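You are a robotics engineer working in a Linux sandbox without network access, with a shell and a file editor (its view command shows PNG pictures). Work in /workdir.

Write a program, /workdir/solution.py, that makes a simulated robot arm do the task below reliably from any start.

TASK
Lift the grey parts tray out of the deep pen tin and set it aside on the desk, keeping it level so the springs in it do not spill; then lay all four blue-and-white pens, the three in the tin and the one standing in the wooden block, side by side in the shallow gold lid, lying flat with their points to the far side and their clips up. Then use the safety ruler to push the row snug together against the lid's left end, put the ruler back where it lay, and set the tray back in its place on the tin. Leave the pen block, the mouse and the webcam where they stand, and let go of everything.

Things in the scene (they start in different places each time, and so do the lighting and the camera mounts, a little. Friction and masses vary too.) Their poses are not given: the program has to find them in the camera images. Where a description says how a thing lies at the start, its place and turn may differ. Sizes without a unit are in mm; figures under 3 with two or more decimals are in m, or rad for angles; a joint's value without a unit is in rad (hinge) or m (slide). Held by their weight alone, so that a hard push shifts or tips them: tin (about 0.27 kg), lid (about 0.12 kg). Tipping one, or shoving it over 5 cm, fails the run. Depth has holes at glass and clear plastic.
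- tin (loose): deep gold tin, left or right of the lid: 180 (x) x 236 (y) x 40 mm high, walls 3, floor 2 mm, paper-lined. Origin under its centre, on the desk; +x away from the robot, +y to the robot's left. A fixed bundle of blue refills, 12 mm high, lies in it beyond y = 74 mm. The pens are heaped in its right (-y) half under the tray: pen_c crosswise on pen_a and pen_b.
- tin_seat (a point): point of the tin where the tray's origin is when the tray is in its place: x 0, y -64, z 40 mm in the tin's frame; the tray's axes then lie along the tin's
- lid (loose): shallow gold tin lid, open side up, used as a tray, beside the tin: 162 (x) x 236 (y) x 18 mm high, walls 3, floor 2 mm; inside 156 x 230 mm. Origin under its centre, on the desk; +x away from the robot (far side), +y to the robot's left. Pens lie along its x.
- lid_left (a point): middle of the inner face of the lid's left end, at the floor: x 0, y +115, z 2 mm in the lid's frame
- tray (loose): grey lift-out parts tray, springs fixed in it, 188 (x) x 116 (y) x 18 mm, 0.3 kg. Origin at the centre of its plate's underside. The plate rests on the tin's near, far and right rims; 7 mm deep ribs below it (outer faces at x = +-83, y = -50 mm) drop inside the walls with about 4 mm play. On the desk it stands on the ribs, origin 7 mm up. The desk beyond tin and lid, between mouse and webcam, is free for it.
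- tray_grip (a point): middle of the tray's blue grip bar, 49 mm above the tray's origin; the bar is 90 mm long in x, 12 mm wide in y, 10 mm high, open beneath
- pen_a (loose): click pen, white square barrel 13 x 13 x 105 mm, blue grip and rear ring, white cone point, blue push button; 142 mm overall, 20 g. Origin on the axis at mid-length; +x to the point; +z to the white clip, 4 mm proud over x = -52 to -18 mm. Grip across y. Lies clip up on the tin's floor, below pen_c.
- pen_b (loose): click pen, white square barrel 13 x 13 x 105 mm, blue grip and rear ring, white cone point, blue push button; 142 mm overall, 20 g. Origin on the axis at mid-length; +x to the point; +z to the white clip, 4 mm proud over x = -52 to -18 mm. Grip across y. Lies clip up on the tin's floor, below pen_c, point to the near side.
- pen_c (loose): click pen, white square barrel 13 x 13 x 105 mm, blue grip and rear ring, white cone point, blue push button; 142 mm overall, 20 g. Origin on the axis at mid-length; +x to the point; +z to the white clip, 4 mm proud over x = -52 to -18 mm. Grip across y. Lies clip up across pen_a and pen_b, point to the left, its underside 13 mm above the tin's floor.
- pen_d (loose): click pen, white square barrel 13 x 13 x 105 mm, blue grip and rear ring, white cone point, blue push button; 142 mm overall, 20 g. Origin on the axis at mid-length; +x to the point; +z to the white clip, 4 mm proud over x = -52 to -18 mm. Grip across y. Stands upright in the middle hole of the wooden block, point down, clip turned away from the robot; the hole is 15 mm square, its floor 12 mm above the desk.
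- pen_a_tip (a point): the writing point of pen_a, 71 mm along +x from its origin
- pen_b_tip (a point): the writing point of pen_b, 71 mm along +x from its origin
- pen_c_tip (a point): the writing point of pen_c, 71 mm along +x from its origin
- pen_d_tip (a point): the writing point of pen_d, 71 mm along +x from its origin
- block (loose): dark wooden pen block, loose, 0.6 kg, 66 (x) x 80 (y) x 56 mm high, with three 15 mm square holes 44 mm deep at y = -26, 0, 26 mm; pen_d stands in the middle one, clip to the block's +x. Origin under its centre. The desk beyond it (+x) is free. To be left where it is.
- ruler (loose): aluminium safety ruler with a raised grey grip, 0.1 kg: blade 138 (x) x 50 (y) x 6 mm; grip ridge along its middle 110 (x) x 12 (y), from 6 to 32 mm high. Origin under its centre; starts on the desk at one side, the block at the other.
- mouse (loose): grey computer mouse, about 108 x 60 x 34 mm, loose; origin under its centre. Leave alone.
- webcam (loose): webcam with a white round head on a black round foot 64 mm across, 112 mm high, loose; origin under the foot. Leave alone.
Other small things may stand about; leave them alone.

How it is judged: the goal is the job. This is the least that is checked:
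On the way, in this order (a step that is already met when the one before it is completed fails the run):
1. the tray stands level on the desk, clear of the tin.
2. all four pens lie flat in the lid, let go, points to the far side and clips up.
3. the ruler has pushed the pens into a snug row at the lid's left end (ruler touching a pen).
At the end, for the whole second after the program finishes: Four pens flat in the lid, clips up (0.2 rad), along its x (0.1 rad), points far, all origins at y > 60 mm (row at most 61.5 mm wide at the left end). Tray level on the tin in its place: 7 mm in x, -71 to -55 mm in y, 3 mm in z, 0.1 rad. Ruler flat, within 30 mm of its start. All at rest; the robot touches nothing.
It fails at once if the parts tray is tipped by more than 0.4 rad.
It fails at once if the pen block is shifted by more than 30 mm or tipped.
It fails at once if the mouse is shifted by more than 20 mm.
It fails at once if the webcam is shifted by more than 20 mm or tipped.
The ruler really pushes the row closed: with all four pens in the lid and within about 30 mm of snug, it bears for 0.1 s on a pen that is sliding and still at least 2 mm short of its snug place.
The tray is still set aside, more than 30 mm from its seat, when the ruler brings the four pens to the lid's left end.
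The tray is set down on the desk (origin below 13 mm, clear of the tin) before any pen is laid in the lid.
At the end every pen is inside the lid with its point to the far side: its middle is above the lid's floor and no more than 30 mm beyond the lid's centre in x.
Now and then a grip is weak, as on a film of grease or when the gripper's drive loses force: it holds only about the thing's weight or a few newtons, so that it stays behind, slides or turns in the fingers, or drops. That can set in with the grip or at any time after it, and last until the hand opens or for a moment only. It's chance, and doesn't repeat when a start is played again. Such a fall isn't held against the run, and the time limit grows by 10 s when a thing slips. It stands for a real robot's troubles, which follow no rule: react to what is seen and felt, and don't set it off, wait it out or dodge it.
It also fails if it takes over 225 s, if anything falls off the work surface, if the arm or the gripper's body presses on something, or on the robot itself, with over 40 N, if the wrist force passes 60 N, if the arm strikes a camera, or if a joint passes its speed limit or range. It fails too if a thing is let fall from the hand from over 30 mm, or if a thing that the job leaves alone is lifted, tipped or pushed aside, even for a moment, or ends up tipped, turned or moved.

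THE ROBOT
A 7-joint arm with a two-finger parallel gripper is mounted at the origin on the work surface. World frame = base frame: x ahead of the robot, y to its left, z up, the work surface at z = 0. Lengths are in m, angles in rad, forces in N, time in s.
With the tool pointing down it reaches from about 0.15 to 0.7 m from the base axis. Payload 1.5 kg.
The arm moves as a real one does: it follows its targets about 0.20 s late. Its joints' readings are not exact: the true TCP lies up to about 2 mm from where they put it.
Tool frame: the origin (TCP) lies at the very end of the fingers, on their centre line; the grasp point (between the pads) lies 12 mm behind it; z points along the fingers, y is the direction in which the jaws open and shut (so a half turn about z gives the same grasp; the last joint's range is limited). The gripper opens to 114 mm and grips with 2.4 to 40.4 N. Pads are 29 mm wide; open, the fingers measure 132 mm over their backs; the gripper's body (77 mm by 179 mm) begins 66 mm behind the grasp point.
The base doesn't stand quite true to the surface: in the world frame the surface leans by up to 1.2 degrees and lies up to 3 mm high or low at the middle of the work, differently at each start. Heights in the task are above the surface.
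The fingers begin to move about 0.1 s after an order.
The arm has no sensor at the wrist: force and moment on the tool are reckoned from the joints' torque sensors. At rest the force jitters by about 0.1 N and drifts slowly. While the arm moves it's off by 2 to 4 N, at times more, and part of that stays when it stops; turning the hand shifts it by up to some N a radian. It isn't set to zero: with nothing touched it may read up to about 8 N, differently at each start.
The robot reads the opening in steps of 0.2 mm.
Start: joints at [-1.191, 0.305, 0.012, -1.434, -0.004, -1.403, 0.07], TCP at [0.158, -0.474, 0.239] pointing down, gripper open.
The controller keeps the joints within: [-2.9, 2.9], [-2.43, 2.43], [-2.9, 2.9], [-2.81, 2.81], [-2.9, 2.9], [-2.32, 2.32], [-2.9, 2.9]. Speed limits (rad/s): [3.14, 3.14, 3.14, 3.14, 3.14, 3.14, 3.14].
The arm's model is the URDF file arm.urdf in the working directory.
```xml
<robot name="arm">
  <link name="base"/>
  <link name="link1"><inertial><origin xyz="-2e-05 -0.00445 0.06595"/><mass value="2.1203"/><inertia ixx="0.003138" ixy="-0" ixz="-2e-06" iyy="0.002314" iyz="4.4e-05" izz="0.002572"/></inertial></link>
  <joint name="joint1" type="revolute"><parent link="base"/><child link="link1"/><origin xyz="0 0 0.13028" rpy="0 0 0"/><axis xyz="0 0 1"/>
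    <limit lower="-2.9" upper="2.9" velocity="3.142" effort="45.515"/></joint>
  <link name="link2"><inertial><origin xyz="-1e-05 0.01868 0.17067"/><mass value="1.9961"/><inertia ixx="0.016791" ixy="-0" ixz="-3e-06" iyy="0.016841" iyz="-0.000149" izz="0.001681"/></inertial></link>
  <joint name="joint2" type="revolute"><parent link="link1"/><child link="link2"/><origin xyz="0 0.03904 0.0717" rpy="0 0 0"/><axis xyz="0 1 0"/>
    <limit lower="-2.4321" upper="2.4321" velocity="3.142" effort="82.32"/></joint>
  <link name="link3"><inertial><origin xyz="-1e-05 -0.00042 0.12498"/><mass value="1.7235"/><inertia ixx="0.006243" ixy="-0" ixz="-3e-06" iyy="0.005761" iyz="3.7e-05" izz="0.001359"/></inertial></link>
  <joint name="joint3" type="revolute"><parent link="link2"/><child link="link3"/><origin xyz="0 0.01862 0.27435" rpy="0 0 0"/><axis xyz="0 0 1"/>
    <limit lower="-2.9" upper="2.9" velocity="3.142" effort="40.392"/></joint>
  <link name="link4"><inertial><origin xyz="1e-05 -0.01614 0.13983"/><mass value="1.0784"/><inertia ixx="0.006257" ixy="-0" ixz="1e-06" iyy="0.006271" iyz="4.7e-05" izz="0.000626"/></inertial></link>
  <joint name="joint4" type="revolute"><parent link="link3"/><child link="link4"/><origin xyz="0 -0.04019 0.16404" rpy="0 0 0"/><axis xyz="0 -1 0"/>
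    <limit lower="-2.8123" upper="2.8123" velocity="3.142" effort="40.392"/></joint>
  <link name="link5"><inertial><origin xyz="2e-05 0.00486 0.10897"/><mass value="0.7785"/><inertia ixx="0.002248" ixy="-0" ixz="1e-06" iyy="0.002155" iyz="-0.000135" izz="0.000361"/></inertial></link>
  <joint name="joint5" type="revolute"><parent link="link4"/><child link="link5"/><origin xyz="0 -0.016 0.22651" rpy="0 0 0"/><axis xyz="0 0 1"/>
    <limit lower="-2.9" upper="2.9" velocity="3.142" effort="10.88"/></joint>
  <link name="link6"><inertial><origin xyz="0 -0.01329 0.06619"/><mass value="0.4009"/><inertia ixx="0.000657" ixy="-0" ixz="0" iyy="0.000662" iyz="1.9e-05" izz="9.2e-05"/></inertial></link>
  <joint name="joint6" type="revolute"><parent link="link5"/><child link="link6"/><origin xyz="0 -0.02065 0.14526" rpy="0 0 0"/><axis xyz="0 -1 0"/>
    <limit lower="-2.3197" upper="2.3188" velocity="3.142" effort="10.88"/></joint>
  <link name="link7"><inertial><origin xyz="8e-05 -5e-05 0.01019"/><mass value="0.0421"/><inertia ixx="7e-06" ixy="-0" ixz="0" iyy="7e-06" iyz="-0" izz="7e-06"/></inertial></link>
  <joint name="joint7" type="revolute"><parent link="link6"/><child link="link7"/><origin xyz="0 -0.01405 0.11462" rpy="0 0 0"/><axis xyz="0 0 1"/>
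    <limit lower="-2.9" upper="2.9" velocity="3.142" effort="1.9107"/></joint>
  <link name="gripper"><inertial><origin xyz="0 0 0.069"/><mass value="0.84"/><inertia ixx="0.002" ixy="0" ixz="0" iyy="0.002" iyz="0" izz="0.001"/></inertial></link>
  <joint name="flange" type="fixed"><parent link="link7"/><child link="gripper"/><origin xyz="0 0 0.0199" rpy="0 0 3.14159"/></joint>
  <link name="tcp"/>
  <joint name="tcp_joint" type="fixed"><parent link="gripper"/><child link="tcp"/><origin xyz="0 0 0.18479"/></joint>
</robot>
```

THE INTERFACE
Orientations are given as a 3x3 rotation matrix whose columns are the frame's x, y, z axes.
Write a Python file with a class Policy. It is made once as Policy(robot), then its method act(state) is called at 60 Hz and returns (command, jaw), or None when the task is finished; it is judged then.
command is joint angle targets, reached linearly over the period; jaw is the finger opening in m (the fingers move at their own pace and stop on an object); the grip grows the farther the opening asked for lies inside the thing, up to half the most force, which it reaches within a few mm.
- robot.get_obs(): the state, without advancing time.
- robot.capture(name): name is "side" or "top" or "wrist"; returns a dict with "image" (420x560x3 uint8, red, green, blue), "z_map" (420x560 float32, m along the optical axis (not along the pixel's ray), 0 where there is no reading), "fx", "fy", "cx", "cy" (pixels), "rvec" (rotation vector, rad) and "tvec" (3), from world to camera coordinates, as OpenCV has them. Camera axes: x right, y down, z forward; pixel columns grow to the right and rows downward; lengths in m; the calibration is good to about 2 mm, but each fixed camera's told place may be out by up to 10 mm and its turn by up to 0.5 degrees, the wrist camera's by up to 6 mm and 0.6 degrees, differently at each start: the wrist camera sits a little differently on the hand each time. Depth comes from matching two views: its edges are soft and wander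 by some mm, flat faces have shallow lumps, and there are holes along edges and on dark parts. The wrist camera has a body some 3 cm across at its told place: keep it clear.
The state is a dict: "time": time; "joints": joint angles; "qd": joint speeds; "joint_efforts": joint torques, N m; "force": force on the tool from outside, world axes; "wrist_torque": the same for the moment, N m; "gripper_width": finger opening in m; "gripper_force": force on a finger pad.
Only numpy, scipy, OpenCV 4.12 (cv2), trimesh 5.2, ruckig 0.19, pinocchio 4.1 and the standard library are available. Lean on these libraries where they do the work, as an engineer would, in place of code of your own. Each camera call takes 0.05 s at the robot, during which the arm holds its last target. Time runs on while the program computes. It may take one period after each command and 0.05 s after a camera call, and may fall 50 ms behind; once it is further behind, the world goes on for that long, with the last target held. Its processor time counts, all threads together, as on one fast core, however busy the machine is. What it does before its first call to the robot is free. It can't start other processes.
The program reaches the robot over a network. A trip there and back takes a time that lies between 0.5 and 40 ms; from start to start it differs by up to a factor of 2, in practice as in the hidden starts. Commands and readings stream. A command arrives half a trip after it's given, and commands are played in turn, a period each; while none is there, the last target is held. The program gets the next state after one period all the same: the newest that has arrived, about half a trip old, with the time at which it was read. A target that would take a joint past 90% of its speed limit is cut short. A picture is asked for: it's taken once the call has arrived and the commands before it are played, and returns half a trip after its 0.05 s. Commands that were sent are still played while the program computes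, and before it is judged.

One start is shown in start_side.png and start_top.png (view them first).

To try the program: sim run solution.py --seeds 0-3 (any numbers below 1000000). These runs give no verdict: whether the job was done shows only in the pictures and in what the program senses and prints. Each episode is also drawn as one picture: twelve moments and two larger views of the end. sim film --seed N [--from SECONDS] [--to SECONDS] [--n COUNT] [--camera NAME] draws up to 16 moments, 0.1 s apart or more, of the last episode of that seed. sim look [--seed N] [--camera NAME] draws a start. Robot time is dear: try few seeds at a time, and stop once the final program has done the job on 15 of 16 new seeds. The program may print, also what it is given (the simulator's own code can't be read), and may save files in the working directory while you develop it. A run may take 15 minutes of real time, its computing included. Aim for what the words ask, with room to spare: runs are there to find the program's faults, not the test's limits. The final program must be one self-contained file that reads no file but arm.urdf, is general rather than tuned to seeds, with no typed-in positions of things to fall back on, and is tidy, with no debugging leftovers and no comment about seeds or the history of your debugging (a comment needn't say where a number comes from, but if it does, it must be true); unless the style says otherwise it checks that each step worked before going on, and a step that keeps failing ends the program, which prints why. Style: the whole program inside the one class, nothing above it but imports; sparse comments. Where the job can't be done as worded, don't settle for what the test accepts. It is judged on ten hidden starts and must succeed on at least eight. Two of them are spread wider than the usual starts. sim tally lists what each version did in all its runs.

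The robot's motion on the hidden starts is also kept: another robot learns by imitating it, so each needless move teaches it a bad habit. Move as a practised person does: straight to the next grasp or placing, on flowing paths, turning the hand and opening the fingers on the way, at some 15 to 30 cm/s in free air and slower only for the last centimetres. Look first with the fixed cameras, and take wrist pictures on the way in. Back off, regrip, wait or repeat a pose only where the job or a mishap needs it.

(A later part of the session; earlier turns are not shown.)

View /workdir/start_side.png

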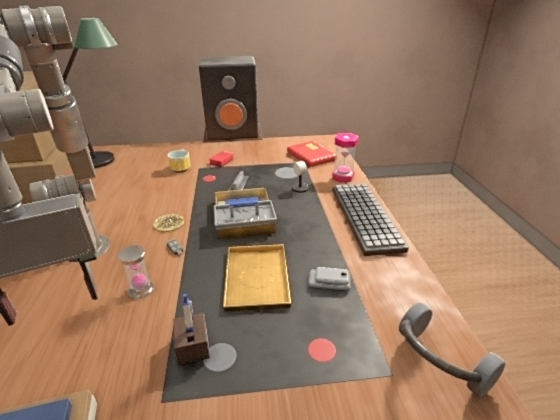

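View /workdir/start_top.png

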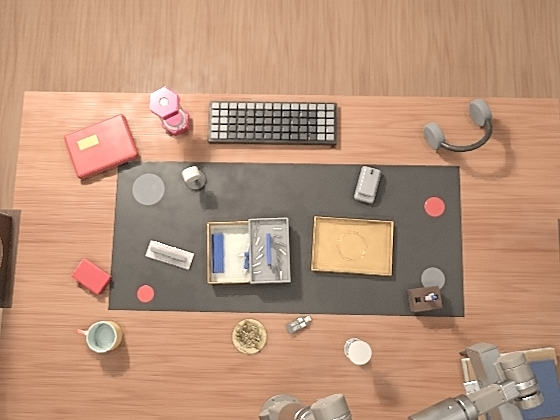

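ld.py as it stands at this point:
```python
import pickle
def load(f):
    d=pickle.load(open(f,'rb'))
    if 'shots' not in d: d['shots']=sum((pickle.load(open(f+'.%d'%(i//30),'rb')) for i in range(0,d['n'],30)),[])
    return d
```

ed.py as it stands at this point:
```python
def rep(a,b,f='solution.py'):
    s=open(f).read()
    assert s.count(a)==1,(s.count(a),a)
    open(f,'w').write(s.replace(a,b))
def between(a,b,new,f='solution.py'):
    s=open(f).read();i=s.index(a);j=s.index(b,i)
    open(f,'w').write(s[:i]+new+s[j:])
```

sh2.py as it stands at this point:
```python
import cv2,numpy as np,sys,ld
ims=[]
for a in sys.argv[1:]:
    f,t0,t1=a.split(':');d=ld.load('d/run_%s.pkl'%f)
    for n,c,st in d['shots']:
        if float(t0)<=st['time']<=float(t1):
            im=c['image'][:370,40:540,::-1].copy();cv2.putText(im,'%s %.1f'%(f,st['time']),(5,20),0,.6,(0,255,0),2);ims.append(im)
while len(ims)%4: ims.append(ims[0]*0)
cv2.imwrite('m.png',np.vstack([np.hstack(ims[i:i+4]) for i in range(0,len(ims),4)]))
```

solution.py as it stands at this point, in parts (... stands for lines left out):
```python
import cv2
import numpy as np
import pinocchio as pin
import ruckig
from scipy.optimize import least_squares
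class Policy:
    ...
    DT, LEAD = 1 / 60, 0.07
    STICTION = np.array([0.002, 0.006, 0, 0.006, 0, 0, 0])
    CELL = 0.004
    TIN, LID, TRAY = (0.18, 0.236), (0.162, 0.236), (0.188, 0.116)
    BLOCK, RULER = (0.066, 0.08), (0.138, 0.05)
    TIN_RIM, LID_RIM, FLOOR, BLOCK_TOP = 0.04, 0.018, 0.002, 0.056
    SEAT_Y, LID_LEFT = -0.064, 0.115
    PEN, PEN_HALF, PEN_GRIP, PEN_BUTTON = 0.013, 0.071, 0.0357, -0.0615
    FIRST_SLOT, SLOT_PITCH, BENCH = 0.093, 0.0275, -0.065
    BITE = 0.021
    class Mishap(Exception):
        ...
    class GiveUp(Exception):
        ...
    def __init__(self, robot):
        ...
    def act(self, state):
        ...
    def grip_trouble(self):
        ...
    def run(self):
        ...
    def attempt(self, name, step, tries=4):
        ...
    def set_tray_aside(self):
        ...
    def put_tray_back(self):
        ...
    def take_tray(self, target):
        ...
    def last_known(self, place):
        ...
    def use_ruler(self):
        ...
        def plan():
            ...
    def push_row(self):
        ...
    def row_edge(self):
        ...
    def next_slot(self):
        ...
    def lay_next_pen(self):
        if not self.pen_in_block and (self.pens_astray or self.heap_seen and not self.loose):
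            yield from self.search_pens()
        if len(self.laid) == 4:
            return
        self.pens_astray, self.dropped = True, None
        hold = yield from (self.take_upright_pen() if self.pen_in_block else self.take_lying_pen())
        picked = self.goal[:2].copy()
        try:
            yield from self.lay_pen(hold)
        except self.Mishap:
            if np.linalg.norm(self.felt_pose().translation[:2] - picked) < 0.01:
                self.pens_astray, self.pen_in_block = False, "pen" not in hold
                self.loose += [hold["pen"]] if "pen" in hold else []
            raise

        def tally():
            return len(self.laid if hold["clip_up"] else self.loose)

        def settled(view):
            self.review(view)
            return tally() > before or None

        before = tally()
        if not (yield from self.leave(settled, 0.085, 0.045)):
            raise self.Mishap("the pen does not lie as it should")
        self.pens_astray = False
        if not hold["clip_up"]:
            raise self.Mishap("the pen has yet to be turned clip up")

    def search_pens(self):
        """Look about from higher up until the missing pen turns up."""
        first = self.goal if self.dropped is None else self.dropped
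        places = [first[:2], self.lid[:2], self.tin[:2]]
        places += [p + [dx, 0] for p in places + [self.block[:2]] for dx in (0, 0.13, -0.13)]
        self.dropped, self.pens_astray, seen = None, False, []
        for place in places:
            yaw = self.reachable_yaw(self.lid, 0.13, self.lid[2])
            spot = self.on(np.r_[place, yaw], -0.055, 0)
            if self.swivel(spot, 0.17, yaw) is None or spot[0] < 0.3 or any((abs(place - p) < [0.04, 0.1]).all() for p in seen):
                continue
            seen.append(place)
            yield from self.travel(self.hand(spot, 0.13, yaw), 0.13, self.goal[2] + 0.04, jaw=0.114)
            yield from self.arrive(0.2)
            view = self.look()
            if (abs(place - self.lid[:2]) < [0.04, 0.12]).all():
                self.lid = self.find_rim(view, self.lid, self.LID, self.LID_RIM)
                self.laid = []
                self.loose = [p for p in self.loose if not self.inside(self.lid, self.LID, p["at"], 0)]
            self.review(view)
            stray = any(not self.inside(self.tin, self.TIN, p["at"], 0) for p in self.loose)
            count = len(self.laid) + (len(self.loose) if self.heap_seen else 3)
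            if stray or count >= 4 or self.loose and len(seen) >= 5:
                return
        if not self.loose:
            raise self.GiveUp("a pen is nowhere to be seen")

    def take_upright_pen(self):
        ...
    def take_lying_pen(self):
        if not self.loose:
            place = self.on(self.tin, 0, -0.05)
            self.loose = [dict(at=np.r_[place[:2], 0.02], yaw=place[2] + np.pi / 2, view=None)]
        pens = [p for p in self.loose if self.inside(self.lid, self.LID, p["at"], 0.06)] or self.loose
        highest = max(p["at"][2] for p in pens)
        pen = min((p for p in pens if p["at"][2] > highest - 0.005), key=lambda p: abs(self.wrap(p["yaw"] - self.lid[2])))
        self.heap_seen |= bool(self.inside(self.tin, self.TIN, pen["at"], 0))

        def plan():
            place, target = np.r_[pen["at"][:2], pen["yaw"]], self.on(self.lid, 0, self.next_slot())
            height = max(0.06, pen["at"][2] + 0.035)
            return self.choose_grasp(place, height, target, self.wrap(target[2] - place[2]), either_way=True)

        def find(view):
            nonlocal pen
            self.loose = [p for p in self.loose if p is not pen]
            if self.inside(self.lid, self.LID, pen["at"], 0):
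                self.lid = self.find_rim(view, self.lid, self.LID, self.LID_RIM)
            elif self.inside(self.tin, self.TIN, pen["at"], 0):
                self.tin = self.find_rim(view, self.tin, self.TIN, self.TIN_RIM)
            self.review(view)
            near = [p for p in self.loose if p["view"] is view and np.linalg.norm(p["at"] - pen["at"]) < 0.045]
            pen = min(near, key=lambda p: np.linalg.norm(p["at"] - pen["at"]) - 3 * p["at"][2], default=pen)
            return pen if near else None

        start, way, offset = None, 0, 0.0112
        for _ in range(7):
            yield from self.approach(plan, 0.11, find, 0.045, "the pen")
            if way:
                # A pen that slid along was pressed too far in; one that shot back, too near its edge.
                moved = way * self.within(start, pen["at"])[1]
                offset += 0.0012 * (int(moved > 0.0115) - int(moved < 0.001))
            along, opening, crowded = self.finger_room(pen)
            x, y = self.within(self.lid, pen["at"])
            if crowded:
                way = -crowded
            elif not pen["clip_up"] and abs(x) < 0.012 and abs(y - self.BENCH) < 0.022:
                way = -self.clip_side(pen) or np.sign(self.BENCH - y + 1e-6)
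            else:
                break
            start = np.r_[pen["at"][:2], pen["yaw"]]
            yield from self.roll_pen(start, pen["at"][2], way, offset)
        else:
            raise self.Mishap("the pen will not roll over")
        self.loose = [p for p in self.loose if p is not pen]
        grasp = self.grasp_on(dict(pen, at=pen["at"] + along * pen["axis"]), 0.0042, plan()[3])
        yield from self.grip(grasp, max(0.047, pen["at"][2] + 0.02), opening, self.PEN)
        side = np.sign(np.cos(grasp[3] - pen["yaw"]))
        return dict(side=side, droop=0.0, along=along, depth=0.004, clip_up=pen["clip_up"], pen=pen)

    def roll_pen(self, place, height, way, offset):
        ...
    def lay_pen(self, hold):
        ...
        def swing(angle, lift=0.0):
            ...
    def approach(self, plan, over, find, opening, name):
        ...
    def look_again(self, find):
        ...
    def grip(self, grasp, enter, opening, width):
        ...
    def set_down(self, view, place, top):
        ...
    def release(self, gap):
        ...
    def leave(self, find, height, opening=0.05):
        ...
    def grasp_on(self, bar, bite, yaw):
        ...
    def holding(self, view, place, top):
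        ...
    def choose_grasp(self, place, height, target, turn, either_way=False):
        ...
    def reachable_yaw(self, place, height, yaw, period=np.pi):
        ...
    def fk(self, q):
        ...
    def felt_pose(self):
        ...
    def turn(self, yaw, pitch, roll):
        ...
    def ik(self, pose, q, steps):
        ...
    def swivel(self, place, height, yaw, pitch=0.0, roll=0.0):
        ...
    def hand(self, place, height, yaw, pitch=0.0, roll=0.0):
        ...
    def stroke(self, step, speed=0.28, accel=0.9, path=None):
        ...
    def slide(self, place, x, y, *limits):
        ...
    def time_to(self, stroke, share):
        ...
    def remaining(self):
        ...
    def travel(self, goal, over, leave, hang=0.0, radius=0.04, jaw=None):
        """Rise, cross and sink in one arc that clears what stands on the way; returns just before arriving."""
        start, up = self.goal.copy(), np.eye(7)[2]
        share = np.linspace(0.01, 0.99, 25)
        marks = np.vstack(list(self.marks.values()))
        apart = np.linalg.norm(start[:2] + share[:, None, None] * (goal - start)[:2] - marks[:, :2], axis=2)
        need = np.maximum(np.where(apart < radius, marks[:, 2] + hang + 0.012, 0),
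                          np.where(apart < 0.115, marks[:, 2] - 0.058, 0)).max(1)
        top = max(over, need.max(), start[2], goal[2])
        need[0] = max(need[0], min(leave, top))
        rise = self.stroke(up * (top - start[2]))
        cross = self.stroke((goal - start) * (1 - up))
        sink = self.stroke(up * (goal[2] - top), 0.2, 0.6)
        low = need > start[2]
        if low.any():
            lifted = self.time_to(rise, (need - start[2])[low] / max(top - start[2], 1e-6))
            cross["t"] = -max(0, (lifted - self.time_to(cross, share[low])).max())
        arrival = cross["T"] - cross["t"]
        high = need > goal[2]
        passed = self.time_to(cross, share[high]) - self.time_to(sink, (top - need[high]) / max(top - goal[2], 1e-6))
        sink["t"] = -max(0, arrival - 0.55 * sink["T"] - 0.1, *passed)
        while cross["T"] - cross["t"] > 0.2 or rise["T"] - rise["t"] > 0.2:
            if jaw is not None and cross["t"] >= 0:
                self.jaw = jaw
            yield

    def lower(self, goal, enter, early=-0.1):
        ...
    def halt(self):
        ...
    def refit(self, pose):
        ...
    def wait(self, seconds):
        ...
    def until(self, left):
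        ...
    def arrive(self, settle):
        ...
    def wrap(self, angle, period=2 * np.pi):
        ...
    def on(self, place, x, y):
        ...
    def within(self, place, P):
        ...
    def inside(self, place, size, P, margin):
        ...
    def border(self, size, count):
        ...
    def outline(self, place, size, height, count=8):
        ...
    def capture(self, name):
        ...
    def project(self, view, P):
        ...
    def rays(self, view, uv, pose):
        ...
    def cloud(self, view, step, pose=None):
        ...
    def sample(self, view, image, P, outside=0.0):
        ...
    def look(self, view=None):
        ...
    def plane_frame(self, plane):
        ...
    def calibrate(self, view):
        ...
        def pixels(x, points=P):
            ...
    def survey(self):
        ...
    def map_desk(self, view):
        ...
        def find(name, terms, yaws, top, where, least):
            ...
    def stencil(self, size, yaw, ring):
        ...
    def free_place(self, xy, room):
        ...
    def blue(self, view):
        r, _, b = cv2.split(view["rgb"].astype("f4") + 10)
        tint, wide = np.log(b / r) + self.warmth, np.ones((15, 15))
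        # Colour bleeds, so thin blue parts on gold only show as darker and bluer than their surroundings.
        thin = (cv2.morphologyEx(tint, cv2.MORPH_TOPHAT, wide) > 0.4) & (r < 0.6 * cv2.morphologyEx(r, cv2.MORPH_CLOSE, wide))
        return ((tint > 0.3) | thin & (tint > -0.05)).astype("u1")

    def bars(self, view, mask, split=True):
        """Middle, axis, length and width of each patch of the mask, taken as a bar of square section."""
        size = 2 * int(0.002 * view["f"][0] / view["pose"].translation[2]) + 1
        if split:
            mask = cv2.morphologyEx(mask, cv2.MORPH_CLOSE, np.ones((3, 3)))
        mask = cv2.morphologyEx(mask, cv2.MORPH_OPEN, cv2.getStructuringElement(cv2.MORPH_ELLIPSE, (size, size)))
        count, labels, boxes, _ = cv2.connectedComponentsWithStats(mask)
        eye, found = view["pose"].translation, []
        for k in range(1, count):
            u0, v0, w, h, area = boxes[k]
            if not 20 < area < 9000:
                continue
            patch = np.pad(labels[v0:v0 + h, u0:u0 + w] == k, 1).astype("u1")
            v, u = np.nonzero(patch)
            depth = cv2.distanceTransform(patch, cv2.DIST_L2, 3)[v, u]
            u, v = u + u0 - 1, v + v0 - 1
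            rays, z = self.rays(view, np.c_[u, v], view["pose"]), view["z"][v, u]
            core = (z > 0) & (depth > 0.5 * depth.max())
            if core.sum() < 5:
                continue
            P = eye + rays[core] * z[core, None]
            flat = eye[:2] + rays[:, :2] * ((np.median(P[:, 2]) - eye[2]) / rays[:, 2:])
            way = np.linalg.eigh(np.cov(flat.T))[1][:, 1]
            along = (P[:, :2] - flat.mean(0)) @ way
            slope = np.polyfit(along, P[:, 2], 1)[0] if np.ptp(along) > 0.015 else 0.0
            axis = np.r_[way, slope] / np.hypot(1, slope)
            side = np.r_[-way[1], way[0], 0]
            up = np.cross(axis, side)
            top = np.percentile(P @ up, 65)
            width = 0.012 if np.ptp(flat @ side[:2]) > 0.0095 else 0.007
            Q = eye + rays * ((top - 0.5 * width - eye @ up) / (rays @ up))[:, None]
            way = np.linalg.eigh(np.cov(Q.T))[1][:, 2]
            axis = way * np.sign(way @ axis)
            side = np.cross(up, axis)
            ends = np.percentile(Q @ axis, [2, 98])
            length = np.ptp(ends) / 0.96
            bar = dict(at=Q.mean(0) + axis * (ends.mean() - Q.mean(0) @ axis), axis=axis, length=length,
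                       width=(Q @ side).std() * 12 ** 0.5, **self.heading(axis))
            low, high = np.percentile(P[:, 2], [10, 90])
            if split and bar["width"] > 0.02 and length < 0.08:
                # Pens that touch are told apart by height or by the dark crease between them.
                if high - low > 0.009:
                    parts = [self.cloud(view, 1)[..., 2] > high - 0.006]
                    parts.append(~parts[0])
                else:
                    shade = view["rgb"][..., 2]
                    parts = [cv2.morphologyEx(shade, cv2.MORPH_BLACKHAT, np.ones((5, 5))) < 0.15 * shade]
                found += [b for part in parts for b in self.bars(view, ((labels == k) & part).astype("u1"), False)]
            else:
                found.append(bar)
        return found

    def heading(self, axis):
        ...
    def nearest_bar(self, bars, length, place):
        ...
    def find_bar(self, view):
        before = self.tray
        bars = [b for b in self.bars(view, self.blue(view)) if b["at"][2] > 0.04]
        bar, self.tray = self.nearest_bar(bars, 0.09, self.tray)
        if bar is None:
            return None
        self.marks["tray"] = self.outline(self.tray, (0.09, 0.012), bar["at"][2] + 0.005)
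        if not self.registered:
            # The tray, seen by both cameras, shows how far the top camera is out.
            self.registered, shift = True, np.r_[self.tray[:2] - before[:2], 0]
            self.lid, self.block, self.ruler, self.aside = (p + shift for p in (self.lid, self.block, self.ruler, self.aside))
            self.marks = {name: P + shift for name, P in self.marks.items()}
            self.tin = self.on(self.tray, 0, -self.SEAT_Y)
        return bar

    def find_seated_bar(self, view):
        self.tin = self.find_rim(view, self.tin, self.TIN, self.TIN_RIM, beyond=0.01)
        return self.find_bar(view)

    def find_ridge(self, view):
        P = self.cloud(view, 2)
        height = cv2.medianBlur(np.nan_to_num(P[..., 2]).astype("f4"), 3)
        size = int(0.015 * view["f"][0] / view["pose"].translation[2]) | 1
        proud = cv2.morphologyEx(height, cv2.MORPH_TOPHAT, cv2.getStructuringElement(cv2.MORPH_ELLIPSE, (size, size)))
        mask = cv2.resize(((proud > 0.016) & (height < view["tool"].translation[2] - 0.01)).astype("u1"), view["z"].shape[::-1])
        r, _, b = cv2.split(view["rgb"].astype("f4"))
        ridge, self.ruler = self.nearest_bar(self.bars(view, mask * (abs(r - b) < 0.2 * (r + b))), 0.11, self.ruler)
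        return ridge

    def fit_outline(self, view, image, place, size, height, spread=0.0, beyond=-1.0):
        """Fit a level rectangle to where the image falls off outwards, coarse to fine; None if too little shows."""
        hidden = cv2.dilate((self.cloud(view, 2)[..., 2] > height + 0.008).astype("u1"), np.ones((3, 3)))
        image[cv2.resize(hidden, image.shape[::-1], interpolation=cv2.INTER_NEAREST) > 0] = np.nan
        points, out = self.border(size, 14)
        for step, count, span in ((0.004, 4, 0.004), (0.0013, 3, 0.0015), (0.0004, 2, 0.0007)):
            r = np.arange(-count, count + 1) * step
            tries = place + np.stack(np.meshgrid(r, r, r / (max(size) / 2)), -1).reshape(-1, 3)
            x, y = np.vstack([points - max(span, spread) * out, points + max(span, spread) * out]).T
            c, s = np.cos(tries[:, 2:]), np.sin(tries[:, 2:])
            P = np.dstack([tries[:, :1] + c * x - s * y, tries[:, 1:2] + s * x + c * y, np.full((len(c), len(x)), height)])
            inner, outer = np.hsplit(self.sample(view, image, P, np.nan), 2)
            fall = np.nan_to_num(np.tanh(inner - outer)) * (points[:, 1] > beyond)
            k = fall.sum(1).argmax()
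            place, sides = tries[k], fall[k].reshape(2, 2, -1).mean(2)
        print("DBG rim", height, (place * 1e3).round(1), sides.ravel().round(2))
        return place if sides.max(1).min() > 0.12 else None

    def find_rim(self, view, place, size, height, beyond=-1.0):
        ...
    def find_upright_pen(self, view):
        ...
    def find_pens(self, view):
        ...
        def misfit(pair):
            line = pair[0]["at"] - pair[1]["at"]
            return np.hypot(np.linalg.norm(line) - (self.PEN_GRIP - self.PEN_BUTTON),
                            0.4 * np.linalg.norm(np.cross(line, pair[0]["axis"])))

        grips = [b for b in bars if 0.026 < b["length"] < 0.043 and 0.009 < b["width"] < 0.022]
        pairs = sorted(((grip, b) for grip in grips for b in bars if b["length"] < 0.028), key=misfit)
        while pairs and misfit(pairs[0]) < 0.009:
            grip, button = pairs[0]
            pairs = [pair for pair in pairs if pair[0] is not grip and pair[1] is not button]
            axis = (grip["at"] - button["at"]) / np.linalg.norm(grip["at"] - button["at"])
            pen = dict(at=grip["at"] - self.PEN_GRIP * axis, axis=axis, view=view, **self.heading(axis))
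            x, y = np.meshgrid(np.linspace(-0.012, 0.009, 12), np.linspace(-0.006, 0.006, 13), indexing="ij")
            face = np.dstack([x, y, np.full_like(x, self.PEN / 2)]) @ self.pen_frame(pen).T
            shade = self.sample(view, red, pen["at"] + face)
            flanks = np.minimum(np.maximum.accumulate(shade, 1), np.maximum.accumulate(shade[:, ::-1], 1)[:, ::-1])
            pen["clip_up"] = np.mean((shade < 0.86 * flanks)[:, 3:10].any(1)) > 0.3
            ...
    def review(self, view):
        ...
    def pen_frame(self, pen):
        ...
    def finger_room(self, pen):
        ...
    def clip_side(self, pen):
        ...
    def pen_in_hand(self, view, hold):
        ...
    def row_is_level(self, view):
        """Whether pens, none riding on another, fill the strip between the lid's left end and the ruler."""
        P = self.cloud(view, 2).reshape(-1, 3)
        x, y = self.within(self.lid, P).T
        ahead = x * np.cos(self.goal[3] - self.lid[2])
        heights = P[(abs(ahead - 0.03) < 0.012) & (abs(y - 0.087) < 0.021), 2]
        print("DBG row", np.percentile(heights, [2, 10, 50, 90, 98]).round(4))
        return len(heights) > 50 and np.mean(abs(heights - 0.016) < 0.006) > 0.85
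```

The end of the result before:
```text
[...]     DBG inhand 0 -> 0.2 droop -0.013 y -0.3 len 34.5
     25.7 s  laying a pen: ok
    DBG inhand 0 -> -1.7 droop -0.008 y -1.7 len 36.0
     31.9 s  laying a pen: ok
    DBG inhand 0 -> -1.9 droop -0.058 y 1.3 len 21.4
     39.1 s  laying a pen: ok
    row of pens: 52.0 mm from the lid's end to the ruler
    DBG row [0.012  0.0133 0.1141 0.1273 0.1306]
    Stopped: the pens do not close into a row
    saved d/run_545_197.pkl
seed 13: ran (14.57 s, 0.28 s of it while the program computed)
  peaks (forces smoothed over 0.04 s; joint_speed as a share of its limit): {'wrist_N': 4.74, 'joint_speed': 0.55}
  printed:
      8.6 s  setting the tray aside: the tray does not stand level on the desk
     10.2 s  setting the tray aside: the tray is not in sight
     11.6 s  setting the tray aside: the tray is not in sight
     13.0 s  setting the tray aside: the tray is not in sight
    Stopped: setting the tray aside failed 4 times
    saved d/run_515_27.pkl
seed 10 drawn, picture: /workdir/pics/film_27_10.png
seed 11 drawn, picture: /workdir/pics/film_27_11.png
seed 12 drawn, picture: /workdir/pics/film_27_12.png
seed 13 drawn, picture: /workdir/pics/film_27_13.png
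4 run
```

```bash
cd /workdir; awk '/^seed 11: /,/^seed 12/' out.txt | grep -E "DBG pen| s  " | cut -c1-100; python3 sh2.py 515_27:2:11 443_-313:18:38; python3 - <<'E'
exec(open('off.py').read())
import ld
d=ld.load('d/run_515_27.pkl');r=R();p=Policy(r);S=d['shots'];r.d=dict(top=S[0][1],wrist=S[1][1]);p.state=S[1][2];p.survey()
for n,c,st in S[2:6]:
    r.d['wrist']=c;v=p.look();print(st['time'],p.warmth,[(b['at'],round(b['length'],3),round(b['width'],3)) for b in p.bars(v,p.blue(v)) if b['at'][2]>.04])
E
```

View /workdir/m.png

```text
      6.3 s  setting the tray aside: ok
    DBG pen [-1.4 92.6  9.1] yaw 0.003 pitch -0.011 True [34.3 12.7 14.6  6.2 43.6]
     17.3 s  laying a pen: ok
    DBG pen [  18.2 -324.2    8.8] yaw -2.957 pitch -0.015 True [34.3 13.3 17.   6.  85.3]
    DBG pen [  17.1 -359.4   21.7] yaw 1.499 pitch -0.019 True [33.6 13.7 12.3  6.9 47.7]
    DBG pen [-1.7 93.   8.5] yaw 0.002 pitch -0.021 True [34.4 13.2 13.2  6.9 79.8]
    DBG pen [-2.4 90.8  8.7] yaw 0.007 pitch -0.020 True [34.6 13.1 18.   6.8 44.9]
    DBG pen [-0.5 63.9  8.9] yaw 0.006 pitch -0.013 True [35.2 12.6 15.1  6.  49.5]
     24.9 s  laying a pen: ok
    DBG pen [  17.5 -325.3    8.4] yaw -2.965 pitch -0.017 True [34.3 12.1 17.5  6.3 78.8]
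    DBG pen [ 1.3 94.1  8.6] yaw 0.009 pitch -0.011 True [35.4 15.  21.8  7.2 80.7]
    DBG pen [ 3.  67.2  8.8] yaw 0.014 pitch -0.010 True [34.7 13.5 21.2  7.2 82.6]
    DBG pen [ 4.5 65.2  8.9] yaw -0.005 pitch -0.011 True [35.9 12.5 21.6  7.3 47.8]
    DBG pen [-0.8 36.1  7.9] yaw -0.002 pitch -0.036 True [35.5 12.5 21.5  8.  49.8]
     32.5 s  laying a pen: ok
    DBG pen [ 0.  93.7  8.3] yaw 0.005 pitch -0.015 True [34.7 13.6 18.   6.6 49.7]
    DBG pen [ 1.9 66.7  8.5] yaw 0.008 pitch -0.011 True [34.1 13.4 18.   6.6 49.8]
    DBG pen [-3.3 37.3  8.6] yaw 0.010 pitch -0.016 True [34.5 12.7 19.3  7.  52.3]
    DBG pen [ 2.  94.8  8.5] yaw 0.005 pitch -0.014 True [34.3 13.6 23.   7.6 56. ]
    DBG pen [ 4.1 68.   7.5] yaw 0.003 pitch -0.038 True [35.5 13.2 22.6  8.3 56.2]
    DBG pen [-0.9 38.4  7.6] yaw 0.005 pitch -0.037 True [35.6 11.9 22.4  8.3 51. ]
    DBG pen [ 3.9 90.8  7.9] yaw 0.008 pitch -0.040 True [34.5 17.3 21.   8.5 65.1]
2.925 0.1398839729347442 [(array([0.498, 0.02 , 0.087]), np.float64(0.09), np.float64(0.012))]
6.025 0.14477194916936748 [(array([0.597, 0.293, 0.114]), np.float64(0.047), np.float64(0.011)), (array([0.588, 0.338, 0.115]), np.float64(0.036), np.float64(0.008)), (array([0.627, 0.172, 0.366]), np.float64(0.161), np.float64(0.002))]
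7.7333 0.14690376416492773 [(array([0.6  , 0.328, 0.054]), np.float64(0.072), np.float64(0.012)), (array([0.605, 0.366, 0.055]), np.float64(0.028), np.float64(0.003))]
8.5667 0.14802346113078185 [(array([0.601, 0.33 , 0.054]), np.float64(0.077), np.float64(0.012))]
```

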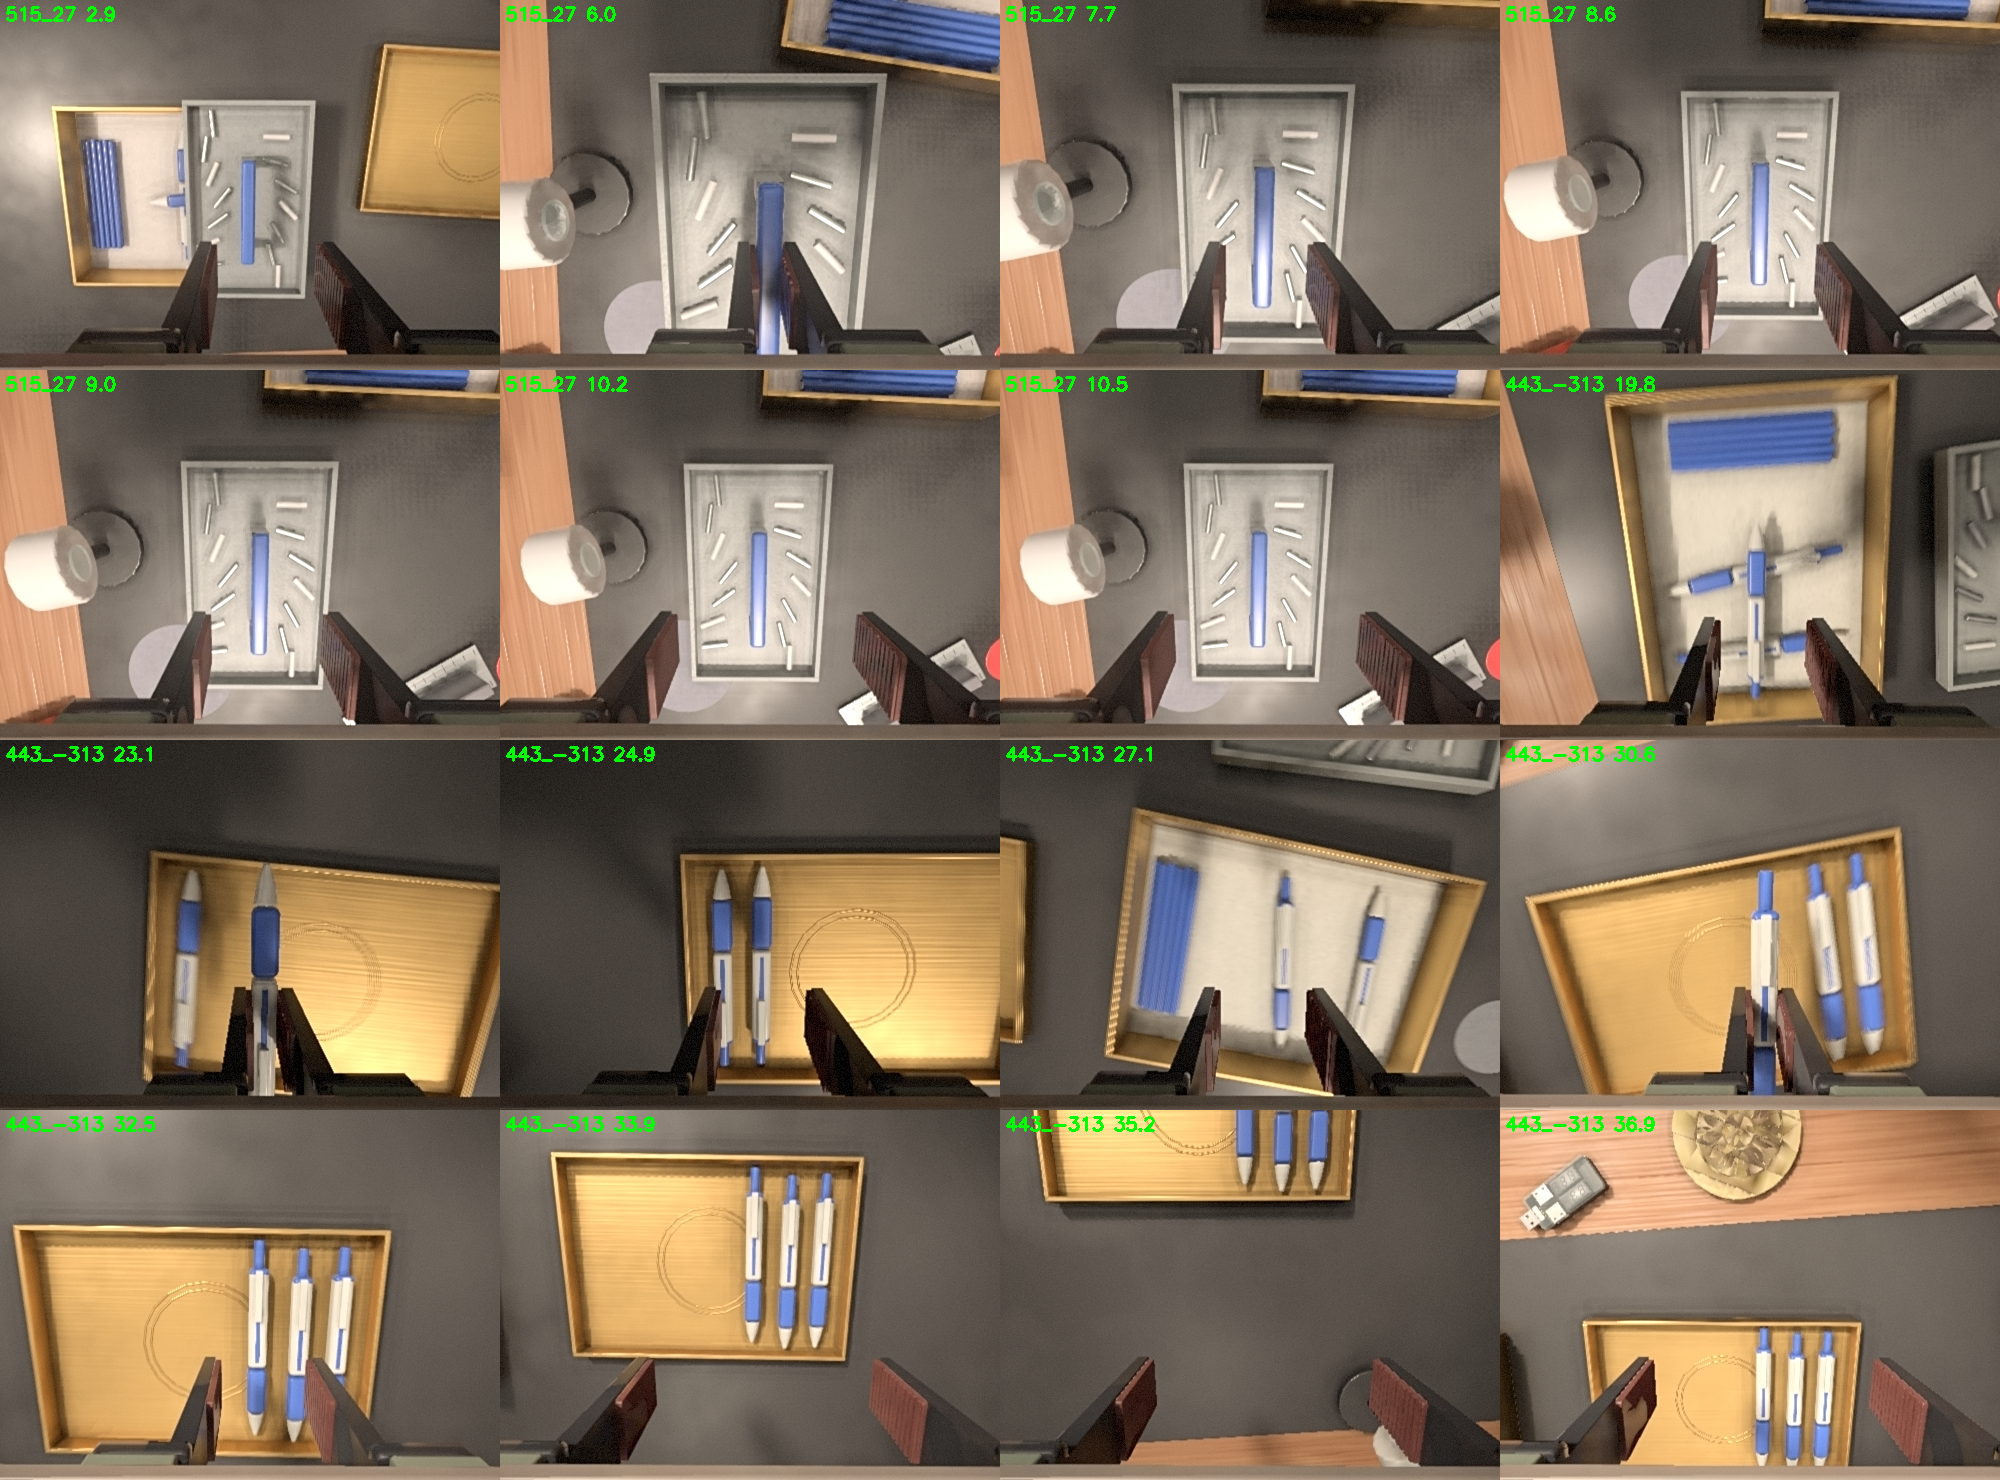

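```bash
cd /workdir; python3 - <<'E'
from ed import *
rep('''        return ((tint > 0.3) | thin & (tint > -0.05)).astype("u1")
''','''        mask = ((tint > 0.3) | thin & (tint > -0.05)).astype("u1")
        # Glare leaves a pale streak between blue edges.
        glare = (b > 215) & (tint > 0.08) & (cv2.morphologyEx(mask, cv2.MORPH_CLOSE, np.ones((19, 19))) > 0)
        return mask | glare
''')
rep('(shade < 0.86 * flanks)','(shade < 0.9 * flanks)')
rep('(abs(y - 0.087) < 0.021), 2]','(abs(y - 0.087) < 0.021) & (P[:, 2] < 0.05), 2]')
rep('if not self.pen_in_block and (self.pens_astray or self.heap_seen and not self.loose):','if self.pens_astray and not self.pen_in_block:')
rep('yaw=place[2] + np.pi / 2, view=None)]','yaw=place[2] + (not self.heap_seen) * np.pi / 2, view=None)]')
rep('np.linalg.norm(p["at"] - pen["at"]) < 0.045]','np.linalg.norm(p["at"] - pen["at"]) < 0.06]')
between('            yaw = self.reachable_yaw(self.lid, 0.13','            seen.append','''            # The camera sees most ahead of the fingers, so the hand stays a little behind the place.
            yaw = np.clip(self.wrap(self.goal[3], np.pi), -0.2, 0.2)
            spot = self.on(np.r_[place, yaw], -0.055, 0)
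            if self.swivel(spot, 0.17, yaw) is None or spot[0] < 0.25 or any((abs(place - p) < [0.04, 0.1]).all() for p in seen):
                continue
''')
rep('''        while cross["T"] - cross["t"] > 0.2 or''','''        while cross["T"] - cross["t"] > 0.15 or''')
rep('''        bars = [b for b in self.bars(view, self.blue(view)) if b["at"][2] > 0.04]
        bar, self.tray = self.nearest_bar(bars, 0.09, self.tray)
        if bar is None:
            return None
''','''        for mask in (self.blue, self.proud):
            bars = [b for b in self.bars(view, mask(view)) if b["at"][2] > 0.04]
            bar, self.tray = self.nearest_bar(bars, 0.09, self.tray)
            if bar:
                break
        else:
            return None
''')
between('    def find_ridge(','    def fit_outline','''    def find_ridge(self, view):
        r, _, b = cv2.split(view["rgb"].astype("f4"))
        grey = abs(r - b) < 0.2 * (r + b)
        ridge, self.ruler = self.nearest_bar(self.bars(view, self.proud(view) * grey), 0.11, self.ruler)
        return ridge

''')
rep('''    def bars(self''','''    def proud(self, view):
        """Mask of narrow things that stand well above what is beside them."""
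        height = cv2.medianBlur(np.nan_to_num(self.cloud(view, 2)[..., 2]).astype("f4"), 3)
        size = int(0.015 * view["f"][0] / view["pose"].translation[2]) | 1
        rise = cv2.morphologyEx(height, cv2.MORPH_TOPHAT, cv2.getStructuringElement(cv2.MORPH_ELLIPSE, (size, size)))
        mask = (rise > 0.016) & (height < view["tool"].translation[2] - 0.01)
        return cv2.resize(mask.astype("u1"), view["z"].shape[::-1])

    def bars(self''')
E
python3 - <<'E'
exec(open('off.py').read())
import ld
d=ld.load('d/run_515_27.pkl');r=R();p=Policy(r);S=d['shots'];r.d=dict(top=S[0][1],wrist=S[1][1]);p.state=S[1][2];p.survey()
for n,c,st in S[2:9]:
    r.d['wrist']=c;v=p.look()
    for m in (p.blue,p.proud): print(st['time'],[(b['at'].round(4),round(b['length'],3),round(b['width'],3)) for b in p.bars(v,m(v)) if b['at'][2]>.04 and b['length']>.06])
out=[]
fp=Policy.free_place
def g(s,xy,room): s.room=room;s.xy=xy;return fp(s,xy,room)
Policy.free_place=g
for f in ('515_27','443_-313','545_197','502_-166'):
    S=ld.load('d/run_%s.pkl'%f)['shots'];r=R();r.d=dict(top=S[0][1],wrist=S[1][1]);p=Policy(r);p.state=S[1][2];p.survey()
    v=p.capture('top');v['pose']=p.plane_frame(np.linalg.solve(p.prior[:,:5],p.prior[:,5])).inverse()*v['pose']
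    im=p.sample(v,v['rgb'],np.dstack([p.xy,p.room*0]))[...,::-1].copy();im[p.room==0,1]//=2;im=cv2.resize(im,None,fx=2,fy=2)
    for o,s in ((p.tray,p.TRAY),(p.aside,p.TRAY),(p.lid,p.LID),(p.block,p.BLOCK),(p.ruler,p.RULER)):
        b=cv2.boxPoints((tuple(o[:2]),s,np.degrees(o[2])));cv2.polylines(im,[((b-p.xy[0,0])/.002)[:,::-1].astype('i4')],True,(0,255,0))
    out.append(im[::-1,::-1])
cv2.imwrite('m.png',np.vstack([np.hstack(out[i:i+2]) for i in range(0,4,2)]))
E
```

View /workdir/m.png

```text
2.925 [(array([0.498, 0.02 , 0.087]), np.float64(0.09), np.float64(0.012))]
2.925 [(array([0.498, 0.02 , 0.087]), np.float64(0.09), np.float64(0.013))]
6.025 []
6.025 [(array([0.614, 0.337, 0.12 ]), np.float64(0.175), np.float64(0.003)), (array([0.548, 0.027, 0.587]), np.float64(15.061), np.float64(0.043))]
7.7333 [(array([0.6  , 0.337, 0.054]), np.float64(0.089), np.float64(0.011))]
7.7333 [(array([0.6  , 0.337, 0.054]), np.float64(0.094), np.float64(0.013))]
8.5667 [(array([0.6  , 0.337, 0.054]), np.float64(0.088), np.float64(0.012))]
8.5667 [(array([0.6  , 0.336, 0.054]), np.float64(0.092), np.float64(0.013))]
8.975 [(array([0.6  , 0.337, 0.054]), np.float64(0.088), np.float64(0.012))]
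8.975 [(array([0.6  , 0.336, 0.054]), np.float64(0.093), np.float64(0.013)), (array([0.642, 0.337, 0.084]), np.float64(10.241), np.float64(0.053))]
10.225 [(array([0.6  , 0.337, 0.054]), np.float64(0.088), np.float64(0.011))]
10.225 [(array([0.6  , 0.336, 0.054]), np.float64(0.091), np.float64(0.013))]
10.4667 [(array([0.6  , 0.337, 0.054]), np.float64(0.089), np.float64(0.011))]
10.4667 [(array([0.72, 0.3 , 0.06]), np.float64(0.064), np.float64(0.009)), (array([0.6  , 0.337, 0.054]), np.float64(0.093), np.float64(0.013))]
```

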